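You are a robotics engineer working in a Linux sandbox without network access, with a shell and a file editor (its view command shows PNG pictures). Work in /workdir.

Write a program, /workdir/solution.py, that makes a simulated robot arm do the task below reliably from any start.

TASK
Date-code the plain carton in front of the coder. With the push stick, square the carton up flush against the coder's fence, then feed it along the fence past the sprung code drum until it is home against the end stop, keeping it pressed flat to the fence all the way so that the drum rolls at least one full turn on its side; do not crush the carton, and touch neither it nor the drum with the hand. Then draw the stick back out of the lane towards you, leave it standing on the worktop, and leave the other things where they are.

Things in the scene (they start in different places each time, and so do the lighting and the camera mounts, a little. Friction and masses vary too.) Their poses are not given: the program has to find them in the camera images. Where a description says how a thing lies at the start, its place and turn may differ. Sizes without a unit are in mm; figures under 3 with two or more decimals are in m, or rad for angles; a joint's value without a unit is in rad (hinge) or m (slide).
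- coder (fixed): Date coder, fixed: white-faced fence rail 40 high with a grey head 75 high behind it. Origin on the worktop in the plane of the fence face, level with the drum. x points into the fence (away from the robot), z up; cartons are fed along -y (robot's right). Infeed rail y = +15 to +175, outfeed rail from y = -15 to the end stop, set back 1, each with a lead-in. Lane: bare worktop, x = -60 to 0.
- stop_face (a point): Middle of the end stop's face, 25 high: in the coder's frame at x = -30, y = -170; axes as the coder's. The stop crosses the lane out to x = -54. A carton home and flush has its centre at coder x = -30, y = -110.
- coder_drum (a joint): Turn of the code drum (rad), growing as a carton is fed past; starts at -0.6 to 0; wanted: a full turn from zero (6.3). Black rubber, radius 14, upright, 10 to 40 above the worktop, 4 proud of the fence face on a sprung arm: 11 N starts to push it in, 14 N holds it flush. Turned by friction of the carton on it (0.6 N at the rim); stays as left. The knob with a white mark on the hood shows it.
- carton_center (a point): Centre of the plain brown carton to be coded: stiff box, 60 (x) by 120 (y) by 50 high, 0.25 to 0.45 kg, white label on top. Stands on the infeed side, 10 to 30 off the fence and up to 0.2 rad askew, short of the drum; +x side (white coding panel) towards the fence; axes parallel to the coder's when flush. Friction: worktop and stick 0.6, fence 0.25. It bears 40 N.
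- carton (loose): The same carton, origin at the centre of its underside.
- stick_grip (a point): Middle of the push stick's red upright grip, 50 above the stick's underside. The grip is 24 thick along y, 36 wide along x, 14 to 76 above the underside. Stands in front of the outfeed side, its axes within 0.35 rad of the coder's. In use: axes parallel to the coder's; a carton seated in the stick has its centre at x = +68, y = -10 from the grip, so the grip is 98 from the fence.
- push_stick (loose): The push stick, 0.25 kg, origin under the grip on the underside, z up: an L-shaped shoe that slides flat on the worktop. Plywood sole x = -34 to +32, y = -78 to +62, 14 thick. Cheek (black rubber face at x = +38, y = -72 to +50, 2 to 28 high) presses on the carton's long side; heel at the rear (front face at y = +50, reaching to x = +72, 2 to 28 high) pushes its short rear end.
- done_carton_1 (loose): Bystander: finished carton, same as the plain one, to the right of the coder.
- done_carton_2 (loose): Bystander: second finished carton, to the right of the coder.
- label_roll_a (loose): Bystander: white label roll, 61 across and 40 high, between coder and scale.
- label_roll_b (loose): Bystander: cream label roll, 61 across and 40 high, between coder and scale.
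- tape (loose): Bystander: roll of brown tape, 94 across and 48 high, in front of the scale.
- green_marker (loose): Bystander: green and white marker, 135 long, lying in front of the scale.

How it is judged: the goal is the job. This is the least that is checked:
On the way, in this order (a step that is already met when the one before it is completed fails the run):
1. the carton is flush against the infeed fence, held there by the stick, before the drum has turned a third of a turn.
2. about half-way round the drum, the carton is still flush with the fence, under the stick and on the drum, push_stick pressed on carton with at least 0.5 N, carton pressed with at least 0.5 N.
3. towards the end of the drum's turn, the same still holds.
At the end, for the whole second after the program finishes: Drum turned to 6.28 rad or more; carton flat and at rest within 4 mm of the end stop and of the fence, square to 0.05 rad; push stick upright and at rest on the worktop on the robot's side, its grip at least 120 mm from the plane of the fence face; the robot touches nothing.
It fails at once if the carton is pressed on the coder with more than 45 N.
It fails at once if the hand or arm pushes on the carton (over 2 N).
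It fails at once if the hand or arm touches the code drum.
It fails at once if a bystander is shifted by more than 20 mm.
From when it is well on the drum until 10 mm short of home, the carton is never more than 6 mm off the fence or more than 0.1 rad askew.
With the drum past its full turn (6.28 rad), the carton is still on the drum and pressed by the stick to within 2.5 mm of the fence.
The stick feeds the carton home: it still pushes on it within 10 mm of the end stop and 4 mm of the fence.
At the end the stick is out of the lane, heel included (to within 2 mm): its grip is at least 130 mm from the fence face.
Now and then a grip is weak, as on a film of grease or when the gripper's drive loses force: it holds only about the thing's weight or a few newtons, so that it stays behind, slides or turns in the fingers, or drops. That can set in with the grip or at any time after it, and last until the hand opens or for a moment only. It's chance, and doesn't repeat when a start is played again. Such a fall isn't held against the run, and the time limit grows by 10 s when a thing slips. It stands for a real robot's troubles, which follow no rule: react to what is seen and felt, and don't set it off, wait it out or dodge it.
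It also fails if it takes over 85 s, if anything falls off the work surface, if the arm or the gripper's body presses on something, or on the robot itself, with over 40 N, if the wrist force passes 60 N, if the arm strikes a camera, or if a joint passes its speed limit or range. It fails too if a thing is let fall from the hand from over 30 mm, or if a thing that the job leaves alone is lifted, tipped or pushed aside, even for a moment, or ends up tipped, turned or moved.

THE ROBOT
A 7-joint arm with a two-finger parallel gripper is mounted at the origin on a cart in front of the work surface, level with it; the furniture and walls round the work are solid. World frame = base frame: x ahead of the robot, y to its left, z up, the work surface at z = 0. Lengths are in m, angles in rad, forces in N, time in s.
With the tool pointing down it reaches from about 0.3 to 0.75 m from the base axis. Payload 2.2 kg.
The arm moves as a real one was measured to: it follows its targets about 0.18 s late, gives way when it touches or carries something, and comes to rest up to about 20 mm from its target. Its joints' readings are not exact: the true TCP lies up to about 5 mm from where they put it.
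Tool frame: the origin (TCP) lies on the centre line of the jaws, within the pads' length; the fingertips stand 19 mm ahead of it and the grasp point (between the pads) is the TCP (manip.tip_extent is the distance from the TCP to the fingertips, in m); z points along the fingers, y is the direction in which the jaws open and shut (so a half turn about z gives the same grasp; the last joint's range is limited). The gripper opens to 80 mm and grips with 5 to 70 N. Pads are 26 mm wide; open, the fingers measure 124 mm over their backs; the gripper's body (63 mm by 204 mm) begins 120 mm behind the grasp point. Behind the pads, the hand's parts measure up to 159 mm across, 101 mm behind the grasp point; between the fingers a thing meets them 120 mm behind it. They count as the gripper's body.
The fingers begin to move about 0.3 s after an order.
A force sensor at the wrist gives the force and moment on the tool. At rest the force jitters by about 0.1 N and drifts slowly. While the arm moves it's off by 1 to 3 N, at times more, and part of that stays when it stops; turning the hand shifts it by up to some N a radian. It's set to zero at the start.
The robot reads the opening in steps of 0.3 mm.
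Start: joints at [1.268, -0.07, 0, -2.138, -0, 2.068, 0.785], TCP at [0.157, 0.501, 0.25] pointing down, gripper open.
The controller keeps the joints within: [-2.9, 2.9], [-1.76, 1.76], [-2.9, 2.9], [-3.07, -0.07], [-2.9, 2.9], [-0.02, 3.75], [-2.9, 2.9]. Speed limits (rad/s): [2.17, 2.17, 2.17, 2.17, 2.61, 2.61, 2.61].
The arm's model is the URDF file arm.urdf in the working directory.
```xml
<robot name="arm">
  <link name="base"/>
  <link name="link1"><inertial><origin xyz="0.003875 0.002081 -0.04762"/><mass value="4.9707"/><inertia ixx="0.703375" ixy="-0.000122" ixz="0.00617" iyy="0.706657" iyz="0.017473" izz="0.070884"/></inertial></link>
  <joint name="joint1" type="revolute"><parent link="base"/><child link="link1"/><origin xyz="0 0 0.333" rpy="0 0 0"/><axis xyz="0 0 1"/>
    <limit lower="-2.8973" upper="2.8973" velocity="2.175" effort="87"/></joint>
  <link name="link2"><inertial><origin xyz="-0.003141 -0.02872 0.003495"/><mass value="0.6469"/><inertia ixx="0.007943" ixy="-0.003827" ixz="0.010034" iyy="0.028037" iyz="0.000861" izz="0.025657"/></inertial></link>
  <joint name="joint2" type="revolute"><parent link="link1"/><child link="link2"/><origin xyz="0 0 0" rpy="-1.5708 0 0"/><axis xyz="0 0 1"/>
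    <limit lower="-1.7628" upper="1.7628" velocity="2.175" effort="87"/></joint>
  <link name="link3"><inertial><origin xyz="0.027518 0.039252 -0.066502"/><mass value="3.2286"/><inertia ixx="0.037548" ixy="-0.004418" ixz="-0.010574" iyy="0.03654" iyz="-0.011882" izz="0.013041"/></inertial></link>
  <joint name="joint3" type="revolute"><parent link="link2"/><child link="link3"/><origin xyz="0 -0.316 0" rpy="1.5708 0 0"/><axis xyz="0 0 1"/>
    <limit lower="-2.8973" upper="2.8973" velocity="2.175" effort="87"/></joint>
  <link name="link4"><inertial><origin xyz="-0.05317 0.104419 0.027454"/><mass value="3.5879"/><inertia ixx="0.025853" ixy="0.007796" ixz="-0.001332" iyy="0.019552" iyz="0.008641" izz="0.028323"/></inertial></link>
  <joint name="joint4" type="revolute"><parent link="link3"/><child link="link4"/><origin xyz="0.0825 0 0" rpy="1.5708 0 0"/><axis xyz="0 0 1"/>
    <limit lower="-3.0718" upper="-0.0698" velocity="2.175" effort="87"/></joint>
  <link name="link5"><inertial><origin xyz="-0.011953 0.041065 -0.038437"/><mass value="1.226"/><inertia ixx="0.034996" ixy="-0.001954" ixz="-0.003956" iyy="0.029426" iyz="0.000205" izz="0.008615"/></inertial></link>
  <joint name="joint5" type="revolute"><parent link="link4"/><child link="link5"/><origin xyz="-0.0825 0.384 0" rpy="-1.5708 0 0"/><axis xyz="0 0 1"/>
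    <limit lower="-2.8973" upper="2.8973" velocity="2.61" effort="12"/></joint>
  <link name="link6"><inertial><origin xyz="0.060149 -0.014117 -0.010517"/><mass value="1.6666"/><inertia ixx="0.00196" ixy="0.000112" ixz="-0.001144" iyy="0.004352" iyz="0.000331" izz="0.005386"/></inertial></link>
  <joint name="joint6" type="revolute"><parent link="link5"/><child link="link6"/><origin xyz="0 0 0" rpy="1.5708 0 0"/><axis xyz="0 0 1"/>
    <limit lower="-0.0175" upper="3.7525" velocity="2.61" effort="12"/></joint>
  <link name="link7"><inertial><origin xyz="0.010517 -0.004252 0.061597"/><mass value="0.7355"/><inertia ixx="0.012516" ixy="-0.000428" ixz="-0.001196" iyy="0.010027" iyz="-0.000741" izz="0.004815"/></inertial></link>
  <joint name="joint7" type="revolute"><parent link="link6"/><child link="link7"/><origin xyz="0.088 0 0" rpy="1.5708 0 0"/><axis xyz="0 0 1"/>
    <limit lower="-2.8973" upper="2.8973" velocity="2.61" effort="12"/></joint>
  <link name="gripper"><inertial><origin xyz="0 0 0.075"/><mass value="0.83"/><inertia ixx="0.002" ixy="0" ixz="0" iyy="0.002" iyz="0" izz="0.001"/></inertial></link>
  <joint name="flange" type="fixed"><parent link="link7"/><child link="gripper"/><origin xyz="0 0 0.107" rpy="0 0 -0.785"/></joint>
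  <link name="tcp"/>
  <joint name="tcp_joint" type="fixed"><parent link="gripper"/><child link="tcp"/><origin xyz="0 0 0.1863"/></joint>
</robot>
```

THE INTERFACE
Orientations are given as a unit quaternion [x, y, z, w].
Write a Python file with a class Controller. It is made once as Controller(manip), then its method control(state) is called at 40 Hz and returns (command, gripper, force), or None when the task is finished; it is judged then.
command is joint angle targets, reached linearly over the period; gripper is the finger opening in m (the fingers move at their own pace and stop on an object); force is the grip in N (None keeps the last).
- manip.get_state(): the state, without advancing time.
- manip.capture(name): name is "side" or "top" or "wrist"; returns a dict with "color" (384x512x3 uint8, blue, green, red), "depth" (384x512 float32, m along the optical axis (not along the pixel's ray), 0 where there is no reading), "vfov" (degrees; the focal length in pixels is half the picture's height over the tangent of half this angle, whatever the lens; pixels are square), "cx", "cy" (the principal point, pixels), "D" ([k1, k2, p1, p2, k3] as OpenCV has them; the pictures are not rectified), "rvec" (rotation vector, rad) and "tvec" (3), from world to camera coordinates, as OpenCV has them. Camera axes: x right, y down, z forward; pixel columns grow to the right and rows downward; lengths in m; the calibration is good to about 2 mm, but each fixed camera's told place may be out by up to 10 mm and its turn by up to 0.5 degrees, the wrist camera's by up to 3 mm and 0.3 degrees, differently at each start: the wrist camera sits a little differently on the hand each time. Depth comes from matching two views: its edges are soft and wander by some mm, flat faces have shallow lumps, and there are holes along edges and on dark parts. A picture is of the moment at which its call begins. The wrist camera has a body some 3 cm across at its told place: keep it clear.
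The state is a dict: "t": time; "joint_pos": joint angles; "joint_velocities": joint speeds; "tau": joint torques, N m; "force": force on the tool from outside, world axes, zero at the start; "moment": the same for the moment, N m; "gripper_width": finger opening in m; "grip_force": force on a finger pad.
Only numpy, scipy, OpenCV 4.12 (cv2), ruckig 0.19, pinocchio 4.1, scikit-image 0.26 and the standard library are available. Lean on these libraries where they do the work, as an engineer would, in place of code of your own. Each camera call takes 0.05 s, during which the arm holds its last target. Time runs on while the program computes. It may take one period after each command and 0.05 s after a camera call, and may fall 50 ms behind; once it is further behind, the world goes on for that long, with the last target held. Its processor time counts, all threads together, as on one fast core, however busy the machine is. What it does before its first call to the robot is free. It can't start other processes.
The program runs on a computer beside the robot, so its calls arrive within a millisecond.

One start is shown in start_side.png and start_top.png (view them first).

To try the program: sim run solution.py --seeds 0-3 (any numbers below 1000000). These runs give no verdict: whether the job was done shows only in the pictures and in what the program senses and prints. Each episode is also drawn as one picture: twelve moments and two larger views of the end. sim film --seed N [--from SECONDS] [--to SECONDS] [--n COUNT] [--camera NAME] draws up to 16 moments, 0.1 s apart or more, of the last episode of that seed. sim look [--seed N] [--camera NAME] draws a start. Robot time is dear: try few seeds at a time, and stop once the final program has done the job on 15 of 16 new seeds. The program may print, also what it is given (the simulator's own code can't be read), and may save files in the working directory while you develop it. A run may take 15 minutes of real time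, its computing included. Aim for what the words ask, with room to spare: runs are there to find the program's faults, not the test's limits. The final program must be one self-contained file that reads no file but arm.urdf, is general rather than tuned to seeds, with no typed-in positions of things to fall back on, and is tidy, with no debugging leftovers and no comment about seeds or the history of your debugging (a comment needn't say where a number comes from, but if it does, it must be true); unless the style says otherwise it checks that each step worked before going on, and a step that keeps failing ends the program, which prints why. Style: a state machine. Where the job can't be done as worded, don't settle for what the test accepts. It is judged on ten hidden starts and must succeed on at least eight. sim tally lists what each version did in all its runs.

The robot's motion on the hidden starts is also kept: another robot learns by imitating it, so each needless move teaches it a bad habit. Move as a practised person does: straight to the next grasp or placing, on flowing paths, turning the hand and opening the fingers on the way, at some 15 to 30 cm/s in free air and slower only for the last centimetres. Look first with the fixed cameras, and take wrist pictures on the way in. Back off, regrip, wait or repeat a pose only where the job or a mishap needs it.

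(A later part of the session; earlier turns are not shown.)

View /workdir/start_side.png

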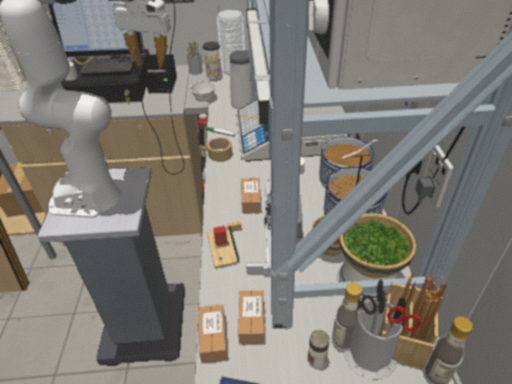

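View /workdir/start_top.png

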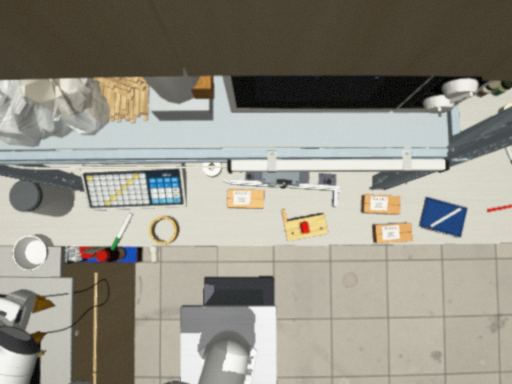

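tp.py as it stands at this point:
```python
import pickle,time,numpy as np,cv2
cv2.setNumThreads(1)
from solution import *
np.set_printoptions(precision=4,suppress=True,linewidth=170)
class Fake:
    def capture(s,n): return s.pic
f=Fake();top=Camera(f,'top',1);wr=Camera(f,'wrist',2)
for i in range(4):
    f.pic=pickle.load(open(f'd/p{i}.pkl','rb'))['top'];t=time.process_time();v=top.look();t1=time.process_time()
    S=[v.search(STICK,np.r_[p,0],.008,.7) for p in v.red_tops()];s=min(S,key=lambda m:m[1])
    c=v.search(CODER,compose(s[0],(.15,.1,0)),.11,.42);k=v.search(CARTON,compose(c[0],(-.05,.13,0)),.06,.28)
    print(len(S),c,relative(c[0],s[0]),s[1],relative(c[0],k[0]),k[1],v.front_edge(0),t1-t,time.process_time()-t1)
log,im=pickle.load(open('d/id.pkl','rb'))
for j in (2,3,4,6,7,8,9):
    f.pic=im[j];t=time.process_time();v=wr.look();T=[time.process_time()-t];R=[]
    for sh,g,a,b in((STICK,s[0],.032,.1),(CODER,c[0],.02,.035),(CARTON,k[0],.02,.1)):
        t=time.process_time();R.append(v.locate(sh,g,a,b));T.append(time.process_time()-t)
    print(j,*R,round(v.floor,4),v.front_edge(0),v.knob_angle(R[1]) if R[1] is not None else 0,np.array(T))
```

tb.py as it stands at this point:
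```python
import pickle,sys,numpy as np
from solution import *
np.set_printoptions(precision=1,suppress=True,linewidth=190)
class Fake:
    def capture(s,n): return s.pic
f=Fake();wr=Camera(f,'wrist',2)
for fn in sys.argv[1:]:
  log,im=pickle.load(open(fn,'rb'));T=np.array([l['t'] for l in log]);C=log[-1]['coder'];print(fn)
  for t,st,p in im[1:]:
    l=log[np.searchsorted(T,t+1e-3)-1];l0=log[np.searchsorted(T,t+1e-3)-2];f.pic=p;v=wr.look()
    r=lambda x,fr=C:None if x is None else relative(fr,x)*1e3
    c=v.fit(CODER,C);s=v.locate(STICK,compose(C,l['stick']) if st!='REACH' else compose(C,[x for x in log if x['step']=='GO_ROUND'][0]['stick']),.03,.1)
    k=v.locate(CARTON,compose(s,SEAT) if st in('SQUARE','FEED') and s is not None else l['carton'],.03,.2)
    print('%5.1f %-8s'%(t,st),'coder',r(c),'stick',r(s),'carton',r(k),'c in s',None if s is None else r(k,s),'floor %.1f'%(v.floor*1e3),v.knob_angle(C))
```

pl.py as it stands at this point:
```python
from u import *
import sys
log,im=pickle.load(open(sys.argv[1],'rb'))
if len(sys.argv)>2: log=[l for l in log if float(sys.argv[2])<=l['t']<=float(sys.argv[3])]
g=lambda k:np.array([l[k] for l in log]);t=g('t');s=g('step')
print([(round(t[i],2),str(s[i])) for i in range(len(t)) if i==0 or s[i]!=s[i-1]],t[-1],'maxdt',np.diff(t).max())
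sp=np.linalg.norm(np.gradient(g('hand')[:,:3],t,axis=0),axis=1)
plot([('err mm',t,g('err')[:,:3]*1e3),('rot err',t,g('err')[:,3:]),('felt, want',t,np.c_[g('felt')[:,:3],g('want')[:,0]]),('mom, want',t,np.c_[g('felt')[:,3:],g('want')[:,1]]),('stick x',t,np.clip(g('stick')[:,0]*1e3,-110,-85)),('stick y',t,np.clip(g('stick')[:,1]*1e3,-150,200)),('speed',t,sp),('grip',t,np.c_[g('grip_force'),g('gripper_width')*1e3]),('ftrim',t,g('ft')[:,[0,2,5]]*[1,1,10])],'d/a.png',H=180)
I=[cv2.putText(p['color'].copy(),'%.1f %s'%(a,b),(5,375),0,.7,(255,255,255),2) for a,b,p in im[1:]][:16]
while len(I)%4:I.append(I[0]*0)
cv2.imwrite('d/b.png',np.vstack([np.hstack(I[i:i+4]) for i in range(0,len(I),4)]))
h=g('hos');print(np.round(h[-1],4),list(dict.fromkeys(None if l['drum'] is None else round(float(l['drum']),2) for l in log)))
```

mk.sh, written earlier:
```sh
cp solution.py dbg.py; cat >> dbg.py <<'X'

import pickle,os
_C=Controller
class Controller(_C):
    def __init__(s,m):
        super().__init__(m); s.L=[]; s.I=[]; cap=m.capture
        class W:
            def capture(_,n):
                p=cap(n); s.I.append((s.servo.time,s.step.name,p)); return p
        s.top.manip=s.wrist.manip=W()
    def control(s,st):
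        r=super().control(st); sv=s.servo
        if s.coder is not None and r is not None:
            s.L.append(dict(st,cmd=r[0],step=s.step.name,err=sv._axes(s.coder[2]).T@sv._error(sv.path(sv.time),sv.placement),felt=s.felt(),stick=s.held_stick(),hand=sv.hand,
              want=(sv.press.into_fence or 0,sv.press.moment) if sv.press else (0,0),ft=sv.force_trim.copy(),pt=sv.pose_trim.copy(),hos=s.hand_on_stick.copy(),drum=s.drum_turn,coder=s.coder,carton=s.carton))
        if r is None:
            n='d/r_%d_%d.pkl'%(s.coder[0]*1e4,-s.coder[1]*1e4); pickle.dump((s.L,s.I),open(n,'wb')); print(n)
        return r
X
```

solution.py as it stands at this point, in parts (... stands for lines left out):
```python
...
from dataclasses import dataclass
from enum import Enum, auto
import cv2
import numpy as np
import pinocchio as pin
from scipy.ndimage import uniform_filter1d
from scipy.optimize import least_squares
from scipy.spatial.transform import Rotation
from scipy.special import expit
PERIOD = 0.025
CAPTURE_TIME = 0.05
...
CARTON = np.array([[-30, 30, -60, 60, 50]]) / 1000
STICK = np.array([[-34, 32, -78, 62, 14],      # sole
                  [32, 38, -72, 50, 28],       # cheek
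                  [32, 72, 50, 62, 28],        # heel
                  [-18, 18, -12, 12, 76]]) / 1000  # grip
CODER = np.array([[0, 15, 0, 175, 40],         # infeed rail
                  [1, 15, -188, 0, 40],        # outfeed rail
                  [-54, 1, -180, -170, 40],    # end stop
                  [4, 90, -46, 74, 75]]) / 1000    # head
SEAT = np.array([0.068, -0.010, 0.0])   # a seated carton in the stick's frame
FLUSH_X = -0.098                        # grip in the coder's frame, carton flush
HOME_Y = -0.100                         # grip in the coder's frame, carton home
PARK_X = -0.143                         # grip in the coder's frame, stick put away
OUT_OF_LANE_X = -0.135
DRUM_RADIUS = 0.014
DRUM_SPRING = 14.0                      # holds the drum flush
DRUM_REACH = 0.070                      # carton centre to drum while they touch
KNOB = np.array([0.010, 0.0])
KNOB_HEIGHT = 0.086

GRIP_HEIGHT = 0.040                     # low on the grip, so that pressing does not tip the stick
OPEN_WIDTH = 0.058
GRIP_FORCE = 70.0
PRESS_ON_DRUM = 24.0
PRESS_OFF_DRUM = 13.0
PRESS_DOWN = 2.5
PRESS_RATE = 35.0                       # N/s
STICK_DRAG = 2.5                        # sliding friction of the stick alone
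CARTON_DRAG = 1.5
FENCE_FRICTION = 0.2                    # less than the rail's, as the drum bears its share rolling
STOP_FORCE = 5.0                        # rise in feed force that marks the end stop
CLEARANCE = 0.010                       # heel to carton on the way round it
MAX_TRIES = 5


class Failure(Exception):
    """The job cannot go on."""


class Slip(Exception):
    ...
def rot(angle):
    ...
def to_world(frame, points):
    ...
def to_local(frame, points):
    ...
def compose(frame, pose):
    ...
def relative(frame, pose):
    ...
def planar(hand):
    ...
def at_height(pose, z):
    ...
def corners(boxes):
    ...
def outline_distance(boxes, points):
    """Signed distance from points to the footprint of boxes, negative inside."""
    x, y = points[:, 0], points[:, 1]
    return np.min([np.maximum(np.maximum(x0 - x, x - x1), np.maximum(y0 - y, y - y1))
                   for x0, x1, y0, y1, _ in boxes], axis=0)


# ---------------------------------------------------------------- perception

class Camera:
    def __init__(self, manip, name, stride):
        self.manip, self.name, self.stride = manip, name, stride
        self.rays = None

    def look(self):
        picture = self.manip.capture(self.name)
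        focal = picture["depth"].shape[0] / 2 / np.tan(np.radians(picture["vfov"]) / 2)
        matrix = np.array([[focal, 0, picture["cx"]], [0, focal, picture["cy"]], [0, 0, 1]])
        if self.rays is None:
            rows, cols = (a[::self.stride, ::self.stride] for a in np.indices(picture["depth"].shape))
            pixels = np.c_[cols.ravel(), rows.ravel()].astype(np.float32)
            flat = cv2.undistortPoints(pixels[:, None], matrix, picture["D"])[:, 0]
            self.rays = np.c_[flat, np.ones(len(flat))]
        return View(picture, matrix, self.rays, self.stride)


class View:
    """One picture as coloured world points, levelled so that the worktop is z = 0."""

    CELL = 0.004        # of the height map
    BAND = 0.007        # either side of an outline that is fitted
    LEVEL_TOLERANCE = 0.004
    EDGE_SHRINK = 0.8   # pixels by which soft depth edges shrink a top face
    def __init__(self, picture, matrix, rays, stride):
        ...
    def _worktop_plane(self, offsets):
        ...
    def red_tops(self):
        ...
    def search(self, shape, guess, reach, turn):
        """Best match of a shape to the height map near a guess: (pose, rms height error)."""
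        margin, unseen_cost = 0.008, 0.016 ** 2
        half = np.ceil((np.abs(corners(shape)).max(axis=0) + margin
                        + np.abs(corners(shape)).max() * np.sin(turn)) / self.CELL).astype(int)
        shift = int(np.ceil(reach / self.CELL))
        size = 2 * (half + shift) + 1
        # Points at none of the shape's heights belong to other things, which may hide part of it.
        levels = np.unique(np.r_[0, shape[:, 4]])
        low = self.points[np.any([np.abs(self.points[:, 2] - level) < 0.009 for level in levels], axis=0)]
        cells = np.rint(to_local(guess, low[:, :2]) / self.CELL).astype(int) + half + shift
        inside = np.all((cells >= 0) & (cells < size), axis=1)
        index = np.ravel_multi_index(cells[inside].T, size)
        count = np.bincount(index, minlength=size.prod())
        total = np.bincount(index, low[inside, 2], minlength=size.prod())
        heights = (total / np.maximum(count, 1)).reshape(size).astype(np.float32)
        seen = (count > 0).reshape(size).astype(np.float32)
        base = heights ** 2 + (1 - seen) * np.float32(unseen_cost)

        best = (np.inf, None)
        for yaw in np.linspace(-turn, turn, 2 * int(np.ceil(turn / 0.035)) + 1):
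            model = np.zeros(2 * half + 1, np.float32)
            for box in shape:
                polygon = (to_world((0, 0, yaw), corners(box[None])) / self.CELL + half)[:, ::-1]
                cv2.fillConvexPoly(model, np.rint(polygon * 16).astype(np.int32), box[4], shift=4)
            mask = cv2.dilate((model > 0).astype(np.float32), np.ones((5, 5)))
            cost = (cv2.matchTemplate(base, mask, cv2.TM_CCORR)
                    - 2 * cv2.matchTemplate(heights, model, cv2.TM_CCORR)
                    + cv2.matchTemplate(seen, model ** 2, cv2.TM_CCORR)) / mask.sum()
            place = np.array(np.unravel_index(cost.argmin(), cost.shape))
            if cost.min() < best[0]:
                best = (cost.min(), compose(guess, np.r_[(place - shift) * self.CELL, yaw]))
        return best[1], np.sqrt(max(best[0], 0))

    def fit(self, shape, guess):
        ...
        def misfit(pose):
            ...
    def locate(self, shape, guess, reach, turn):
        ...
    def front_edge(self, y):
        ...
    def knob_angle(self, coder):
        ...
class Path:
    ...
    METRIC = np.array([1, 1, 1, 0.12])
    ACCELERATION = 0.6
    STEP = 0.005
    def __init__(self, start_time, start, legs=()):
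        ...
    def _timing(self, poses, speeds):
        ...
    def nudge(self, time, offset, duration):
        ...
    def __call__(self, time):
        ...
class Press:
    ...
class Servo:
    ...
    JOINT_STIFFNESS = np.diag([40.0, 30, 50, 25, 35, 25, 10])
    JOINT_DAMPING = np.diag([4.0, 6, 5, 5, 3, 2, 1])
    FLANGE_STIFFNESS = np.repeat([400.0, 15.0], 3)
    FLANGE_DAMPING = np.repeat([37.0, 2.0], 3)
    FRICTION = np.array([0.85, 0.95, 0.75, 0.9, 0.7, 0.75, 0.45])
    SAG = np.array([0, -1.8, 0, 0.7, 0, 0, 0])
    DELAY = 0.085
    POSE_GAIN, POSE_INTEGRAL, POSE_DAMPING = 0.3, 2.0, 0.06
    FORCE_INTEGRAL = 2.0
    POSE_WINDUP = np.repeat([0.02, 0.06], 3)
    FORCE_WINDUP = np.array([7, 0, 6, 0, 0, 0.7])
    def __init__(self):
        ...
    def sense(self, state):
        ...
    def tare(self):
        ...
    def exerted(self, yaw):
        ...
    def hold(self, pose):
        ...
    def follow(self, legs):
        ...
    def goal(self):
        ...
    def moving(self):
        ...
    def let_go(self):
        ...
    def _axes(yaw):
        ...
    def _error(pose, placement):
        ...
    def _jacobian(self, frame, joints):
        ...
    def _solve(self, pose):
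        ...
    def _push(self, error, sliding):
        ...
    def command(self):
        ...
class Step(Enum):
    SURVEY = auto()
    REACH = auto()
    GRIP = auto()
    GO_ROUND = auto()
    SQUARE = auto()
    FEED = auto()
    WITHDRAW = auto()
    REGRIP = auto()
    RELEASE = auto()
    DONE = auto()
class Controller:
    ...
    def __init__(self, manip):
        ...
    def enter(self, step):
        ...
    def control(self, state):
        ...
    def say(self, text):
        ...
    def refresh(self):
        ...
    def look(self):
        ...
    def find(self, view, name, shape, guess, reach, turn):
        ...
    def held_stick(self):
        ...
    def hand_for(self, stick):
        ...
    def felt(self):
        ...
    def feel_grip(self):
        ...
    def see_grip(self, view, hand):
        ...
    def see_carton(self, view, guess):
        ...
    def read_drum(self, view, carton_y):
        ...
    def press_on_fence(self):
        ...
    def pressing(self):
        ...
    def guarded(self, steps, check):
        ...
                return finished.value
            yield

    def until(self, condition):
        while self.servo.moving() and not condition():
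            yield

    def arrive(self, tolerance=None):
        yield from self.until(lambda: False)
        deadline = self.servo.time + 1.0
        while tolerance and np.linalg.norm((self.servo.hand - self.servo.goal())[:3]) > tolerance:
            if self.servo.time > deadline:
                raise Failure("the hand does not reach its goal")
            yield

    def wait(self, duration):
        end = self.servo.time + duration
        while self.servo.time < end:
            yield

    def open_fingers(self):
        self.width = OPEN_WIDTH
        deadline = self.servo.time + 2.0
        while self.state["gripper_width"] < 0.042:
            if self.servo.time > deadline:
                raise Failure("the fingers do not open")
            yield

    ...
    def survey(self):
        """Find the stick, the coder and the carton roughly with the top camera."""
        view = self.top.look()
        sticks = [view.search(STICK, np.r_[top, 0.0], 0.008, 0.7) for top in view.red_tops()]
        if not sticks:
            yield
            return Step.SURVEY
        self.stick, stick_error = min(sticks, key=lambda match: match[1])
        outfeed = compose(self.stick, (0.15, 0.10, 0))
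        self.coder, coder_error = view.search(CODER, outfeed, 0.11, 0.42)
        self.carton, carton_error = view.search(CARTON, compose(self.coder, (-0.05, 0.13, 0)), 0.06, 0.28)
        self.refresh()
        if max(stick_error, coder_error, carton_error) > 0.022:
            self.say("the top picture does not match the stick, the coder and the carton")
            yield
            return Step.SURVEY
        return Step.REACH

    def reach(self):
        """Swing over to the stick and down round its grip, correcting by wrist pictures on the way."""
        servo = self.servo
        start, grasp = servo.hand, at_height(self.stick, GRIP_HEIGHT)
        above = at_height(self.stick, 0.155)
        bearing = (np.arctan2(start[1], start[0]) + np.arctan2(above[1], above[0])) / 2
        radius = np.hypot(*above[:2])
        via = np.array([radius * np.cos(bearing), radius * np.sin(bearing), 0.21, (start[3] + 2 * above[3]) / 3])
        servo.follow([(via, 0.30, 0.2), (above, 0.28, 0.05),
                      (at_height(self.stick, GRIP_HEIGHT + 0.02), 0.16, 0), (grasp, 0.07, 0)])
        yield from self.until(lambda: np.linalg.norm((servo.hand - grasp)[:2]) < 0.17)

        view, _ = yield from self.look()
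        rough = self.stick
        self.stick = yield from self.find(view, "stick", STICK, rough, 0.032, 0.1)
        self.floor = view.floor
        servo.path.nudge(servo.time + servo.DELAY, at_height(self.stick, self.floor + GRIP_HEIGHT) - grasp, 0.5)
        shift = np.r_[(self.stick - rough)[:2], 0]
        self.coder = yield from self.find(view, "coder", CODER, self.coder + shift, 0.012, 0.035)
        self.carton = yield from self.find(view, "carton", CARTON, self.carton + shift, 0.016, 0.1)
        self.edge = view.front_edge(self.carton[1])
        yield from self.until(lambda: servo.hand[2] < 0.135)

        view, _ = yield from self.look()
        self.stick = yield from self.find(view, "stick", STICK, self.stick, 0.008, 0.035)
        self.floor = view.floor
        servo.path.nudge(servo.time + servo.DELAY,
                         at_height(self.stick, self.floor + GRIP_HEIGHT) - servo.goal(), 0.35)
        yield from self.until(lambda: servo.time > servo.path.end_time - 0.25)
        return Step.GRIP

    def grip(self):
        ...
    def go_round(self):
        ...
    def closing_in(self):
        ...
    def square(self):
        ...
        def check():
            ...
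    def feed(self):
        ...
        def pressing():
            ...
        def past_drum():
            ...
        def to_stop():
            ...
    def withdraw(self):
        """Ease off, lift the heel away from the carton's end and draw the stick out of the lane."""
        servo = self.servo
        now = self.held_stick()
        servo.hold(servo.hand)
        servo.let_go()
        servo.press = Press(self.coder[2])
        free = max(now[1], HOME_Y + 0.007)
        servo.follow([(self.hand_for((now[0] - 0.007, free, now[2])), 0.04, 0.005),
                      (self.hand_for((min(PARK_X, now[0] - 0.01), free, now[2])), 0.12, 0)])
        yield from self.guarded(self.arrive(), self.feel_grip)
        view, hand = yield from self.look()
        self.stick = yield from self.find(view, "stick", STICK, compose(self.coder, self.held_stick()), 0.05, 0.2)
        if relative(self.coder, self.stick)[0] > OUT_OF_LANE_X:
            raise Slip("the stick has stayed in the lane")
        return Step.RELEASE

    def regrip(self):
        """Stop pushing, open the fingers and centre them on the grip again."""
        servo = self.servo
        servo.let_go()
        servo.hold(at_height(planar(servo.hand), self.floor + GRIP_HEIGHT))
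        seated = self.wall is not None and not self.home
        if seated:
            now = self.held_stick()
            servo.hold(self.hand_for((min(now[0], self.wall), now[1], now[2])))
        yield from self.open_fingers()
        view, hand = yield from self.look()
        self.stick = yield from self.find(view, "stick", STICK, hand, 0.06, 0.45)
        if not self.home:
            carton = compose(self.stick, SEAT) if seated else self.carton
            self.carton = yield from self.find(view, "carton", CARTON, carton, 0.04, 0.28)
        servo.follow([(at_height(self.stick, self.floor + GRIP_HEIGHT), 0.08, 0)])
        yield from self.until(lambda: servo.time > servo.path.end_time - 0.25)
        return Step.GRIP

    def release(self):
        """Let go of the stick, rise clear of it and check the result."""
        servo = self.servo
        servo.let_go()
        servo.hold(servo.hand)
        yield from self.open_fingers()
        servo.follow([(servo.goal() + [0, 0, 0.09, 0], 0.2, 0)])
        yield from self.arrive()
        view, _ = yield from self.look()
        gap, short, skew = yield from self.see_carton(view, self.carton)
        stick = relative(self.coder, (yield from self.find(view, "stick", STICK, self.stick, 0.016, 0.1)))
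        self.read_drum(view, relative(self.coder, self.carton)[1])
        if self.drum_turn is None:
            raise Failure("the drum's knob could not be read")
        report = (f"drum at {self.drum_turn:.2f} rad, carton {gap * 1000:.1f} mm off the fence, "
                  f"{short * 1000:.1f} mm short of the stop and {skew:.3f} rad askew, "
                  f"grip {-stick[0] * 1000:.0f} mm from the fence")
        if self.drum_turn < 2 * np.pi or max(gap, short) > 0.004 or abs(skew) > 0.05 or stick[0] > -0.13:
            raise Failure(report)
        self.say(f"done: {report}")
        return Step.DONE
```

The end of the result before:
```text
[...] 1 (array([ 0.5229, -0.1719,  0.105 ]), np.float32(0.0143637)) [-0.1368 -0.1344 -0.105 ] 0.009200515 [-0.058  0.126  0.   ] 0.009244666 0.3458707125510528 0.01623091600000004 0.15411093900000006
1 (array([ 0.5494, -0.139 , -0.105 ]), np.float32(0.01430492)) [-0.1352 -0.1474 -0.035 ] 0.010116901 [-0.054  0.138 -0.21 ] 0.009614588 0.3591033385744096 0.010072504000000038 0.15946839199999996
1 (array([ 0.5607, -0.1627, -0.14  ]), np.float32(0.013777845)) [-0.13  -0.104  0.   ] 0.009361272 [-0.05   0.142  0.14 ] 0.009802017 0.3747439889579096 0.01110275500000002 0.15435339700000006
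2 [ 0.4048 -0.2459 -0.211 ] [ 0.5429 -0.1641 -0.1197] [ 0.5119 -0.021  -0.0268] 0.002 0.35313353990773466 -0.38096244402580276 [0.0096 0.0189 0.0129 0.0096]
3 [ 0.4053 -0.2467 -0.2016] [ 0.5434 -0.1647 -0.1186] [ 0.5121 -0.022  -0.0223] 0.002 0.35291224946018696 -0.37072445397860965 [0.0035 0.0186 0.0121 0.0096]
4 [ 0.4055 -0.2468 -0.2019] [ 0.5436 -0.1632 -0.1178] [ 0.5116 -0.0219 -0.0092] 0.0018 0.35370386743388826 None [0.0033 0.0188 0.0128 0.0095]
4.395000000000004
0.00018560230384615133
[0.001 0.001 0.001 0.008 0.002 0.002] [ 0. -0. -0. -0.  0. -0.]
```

```bash
cd /workdir; python3 - <<'E'
s=open('solution.py').read()
def rep(a,b):
    global s
    assert s.count(a)==1,(s.count(a),a)
    s=s.replace(a,b)
rep("        margin, unseen_cost = 0.008, 0.016 ** 2\n","        margin = 0.008\n")
rep("np.float32(unseen_cost)","np.float32(self.UNSEEN_ERROR ** 2)")
rep("    BAND = 0.007 ","    UNSEEN_ERROR = 0.02  # charged for a cell of the height map that holds no point\n    BAND = 0.007 ")
rep("carton_error) > 0.022:","carton_error) > View.UNSEEN_ERROR:")
a=s.index("        yield from self.guarded(self.arrive(), self.feel_grip)");b=s.index("    def regrip")
s=s[:a]+'''        yield from self.guarded(self.nearly_there(0.45), self.feel_grip)
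        self.see_grip(*(yield from self.look()))
        yield from self.guarded(self.nearly_there(), self.feel_grip)
        self.stick = compose(self.coder, self.held_stick())
        return Step.RELEASE

'''+s[b:]
a=s.index("    def arrive");b=s.index("    def open_fingers")
s=s[:a]+'''    def nearly_there(self, early=FINGER_DELAY):
        yield from self.until(lambda: self.servo.time > self.servo.path.end_time - early)

'''+s[b:]
rep("MAX_TRIES = 5","FINGER_DELAY = 0.25                     # the fingers are ordered this long before the hand arrives\nMAX_TRIES = 5")
s=s.replace("yield from self.until(lambda: servo.time > servo.path.end_time - 0.25)","yield from self.nearly_there()")
rep("OUT_OF_LANE_X = -0.135","OUT_OF_LANE_X = -0.133")
rep("PARK_X = -0.143","PARK_X = -0.145")
a=s.index("    def regrip")
s=s[:a]+'''    def regrip(self):
        """Stop pushing, open the fingers and centre them on the grip again."""
        servo = self.servo
        servo.let_go()
        servo.hold(at_height(planar(servo.hand), servo.goal()[2]))
        yield from self.open_fingers()
        view, hand = yield from self.look()
        tops = [top for top in view.red_tops() if np.linalg.norm(top - hand[:2]) < 0.1]
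        guess = np.r_[tops[0], hand[2]] if tops else self.stick
        self.stick = yield from self.find(view, "stick", STICK, guess, 0.016, 0.45)
        if not self.home:
            seated = self.wall is not None and relative(self.coder, self.stick)[0] > FLUSH_X - 0.025
            carton = compose(self.stick, SEAT) if seated else self.carton
            self.carton = yield from self.find(view, "carton", CARTON, carton, 0.04, 0.28)
        servo.follow([(at_height(self.stick, servo.goal()[2]), 0.08, 0.01),
                      (at_height(self.stick, self.floor + GRIP_HEIGHT), 0.1, 0)])
        yield from self.nearly_there()
        return Step.GRIP

    def release(self):
        """Let go of the stick, rise clear of it and check the result."""
        servo = self.servo
        servo.press = None
        yield from self.open_fingers()
        servo.follow([(servo.goal() + [0, 0, 0.09, 0], 0.2, 0)])
        yield from self.nearly_there(0.1)
        view, _ = yield from self.look()
        gap, short, skew = yield from self.see_carton(view, self.carton)
        self.stick = yield from self.find(view, "stick", STICK, self.stick, 0.04, 0.2)
        self.read_drum(view, relative(self.coder, self.carton)[1])
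        grip_x = relative(self.coder, self.stick)[0]
        self.say(f"carton {gap * 1000:.1f} mm off the fence, {short * 1000:.1f} mm short of the stop and "
                 f"{skew:.3f} rad askew; grip {-grip_x * 1000:.0f} mm from the fence")
        self.home = max(gap, short) < 0.004 and abs(skew) < 0.05
        if not self.home or grip_x > OUT_OF_LANE_X:
            return Step.REGRIP
        yield from self.nearly_there(0)
        if self.drum_turn is None:
            raise Failure("the drum's knob could not be read")
        if self.drum_turn < 2 * np.pi:
            raise Failure(f"the drum has turned to only {self.drum_turn:.2f} rad")
        self.say(f"done, drum at {self.drum_turn:.2f} rad")
        return Step.DONE
'''
open('solution.py','w').write(s)
E
OMP_NUM_THREADS=1 OPENBLAS_NUM_THREADS=1 python3 tp.py | head -5;  python3 tb.py d/r_5433_1634.pkl | cut -c1-130; sh mk.sh; sim run dbg.py --seeds 1-3; python3 pl.py $(ls -t d/r_*|head -1)
```

View /workdir/d/a.png

```text
1 (array([ 0.5512, -0.1872,  0.035 ]), np.float32(0.01728279)) [-0.138 -0.112  0.   ] 0.009967664 [-0.054  0.13  -0.175] 0.010845731 0.367635258697041 0.03158692200000002 0.149370858
1 (array([ 0.5229, -0.1719,  0.105 ]), np.float32(0.016879018)) [-0.1368 -0.1344 -0.105 ] 0.009644063 [-0.058  0.126  0.   ] 0.010851777 0.3458707125510528 0.00999518399999999 0.14906510699999997
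1 (array([ 0.5494, -0.139 , -0.105 ]), np.float32(0.017053772)) [-0.1352 -0.1474 -0.035 ] 0.010776218 [-0.054  0.138 -0.21 ] 0.011341921 0.3591033385744096 0.009346933000000002 0.15041871800000006
1 (array([ 0.5607, -0.1627, -0.14  ]), np.float32(0.016676284)) [-0.13  -0.104  0.   ] 0.010027785 [-0.05   0.142  0.14 ] 0.011537986 0.3747439889579096 0.009777142999999988 0.15079482900000007
2 [ 0.4048 -0.2459 -0.211 ] [ 0.5429 -0.1641 -0.1197] [ 0.5119 -0.021  -0.0268] 0.002 0.35313353990773466 -0.38096244402580276 [0.0084 0.0177 0.012  0.0089]
d/r_5433_1634.pkl
  3.0 REACH    coder [-0.1  0.  -0.4] stick [-127.3  -97.7  -82.8] carton [-48.  138.8  94.6] c in s [ 59.5 242.2 177.4] floor 2.1
  3.7 REACH    coder [ 0.2 -0.2  1.3] stick [-127.4  -98.8  -90.2] carton [-47.7 136.7  94.7] c in s [ 58.1 241.7 184.9] floor 2.0
  5.1 GRIP     coder [-0.2  2.1 12.3] stick [-126.5  -99.3  -86.7] carton None c in s None floor 1.8 None
  6.0 GO_ROUND coder [0.4 2.9 0.8] stick [-153.   -31.3  -31.8] carton [-48.3 138.   95.4] c in s [ 99.3 172.5 127.2] floor 1.5 No
  8.7 SQUARE   coder [0.6 3.3 4.8] stick [-97.2 145.5  -2.8] carton [-29.4 135.5   3.2] c in s [67.8 -9.8  6. ] floor 2.5 None
 10.1 FEED     coder [0.9 2.8 3.9] stick [-96.3  87.9  -9.8] carton [-29.   78.   -1.3] c in s [67.4 -9.3  8.5] floor 2.7 -0.33803
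 11.0 FEED     coder [1.4 0.1 4.9] stick [-96.   27.3   5.3] carton [-28.7  17.4   0.4] c in s [ 67.3 -10.2  -4.9] floor 2.9 -2.61
 11.8 FEED     coder [1.4 0.8 1.4] stick [-95.9 -16.7  14.5] carton [-28.7 -25.7  11.1] c in s [67.1 -9.9 -3.4] floor 2.9 0.420083
 12.5 FEED     coder [ 1.4 -0.8  0.8] stick [-95.1 -62.6  11.2] carton [-28.  -71.7  10.7] c in s [67.  -9.8 -0.5] floor 2.8 -2.77
 14.1 FEED     coder [ 1.  -1.7  1.6] stick [-94.9 -98.8  -0.5] carton [ -27.9 -108.5    0.7] c in s [67.  -9.6  1.2] floor 2.6 -2
 15.4 WITHDRAW coder [0.4 1.7 4.1] stick [-147.8  -91.2  -14. ] carton [ -28.6 -108.5    5.8] c in s [119.5 -15.6  19.7] floor 1.6
 17.2 RELEASE  coder [-0.2  0.   1.4] stick [-148.3  -91.6  -15. ] carton [ -29.4 -109.     0.4] c in s [119.2 -15.6  15.4] floor 
seed 1: ran (18.2 s, 0.17 s of it while the program computed)
  peaks (forces smoothed over 0.04 s; joint_speed as a share of its limit): {'wrist_N': 31.97, 'joint_speed': 0.3}
  printed:
      9.4 s SQUARE: carton -0.4 mm off the fence, -0.001 rad askew
     14.3 s FEED: carton 1.3 mm short of the end stop
     16.9 s RELEASE: carton -0.8 mm off the fence, 1.4 mm short of the stop and 0.003 rad askew; grip 148 mm from the fence
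     16.9 s RELEASE: done, drum at 9.68 rad
    d/r_5326_1756.pkl
seed 2: ran (18.44 s, 0.17 s of it while the program computed)
  peaks (forces smoothed over 0.04 s; joint_speed as a share of its limit): {'wrist_N': 27.38, 'joint_speed': 0.31}
  printed:
      9.5 s SQUARE: carton -0.6 mm off the fence, -0.002 rad askew
     14.6 s FEED: carton 2.6 mm short of the end stop
     17.1 s RELEASE: carton -0.9 mm off the fence, 2.0 mm short of the stop and 0.002 rad askew; grip 147 mm from the fence
     17.1 s RELEASE: done, drum at 9.67 rad
    d/r_5461_1368.pkl
seed 3: ran (18.03 s, 0.16 s of it while the program computed)
  peaks (forces smoothed over 0.04 s; joint_speed as a share of its limit): {'wrist_N': 32.52, 'joint_speed': 0.3}
  printed:
      9.3 s SQUARE: carton -0.3 mm off the fence, 0.002 rad askew
     14.1 s FEED: carton 0.9 mm short of the end stop
     16.7 s RELEASE: carton -0.7 mm off the fence, 0.4 mm short of the stop and 0.001 rad askew; grip 147 mm from the fence
     16.7 s RELEASE: done, drum at 9.95 rad
    d/r_5403_1864.pkl
seed 1 drawn, picture: /workdir/pics/film_9_1.png
seed 2 drawn, picture: /workdir/pics/film_9_2.png
seed 3 drawn, picture: /workdir/pics/film_9_3.png
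3 run
[(np.float64(0.0), 'REACH'), (np.float64(4.49), 'GRIP'), (np.float64(5.34), 'GO_ROUND'), (np.float64(7.72), 'SQUARE'), (np.float64(9.52), 'FEED'), (np.float64(14.57), 'WITHDRAW'), (np.float64(15.44), 'RELEASE')] 17.1167 maxdt 0.2417
[ 0.0004 -0.0012 -0.0025] [None, -0.49, 3.56, 6.7, 9.67]
```

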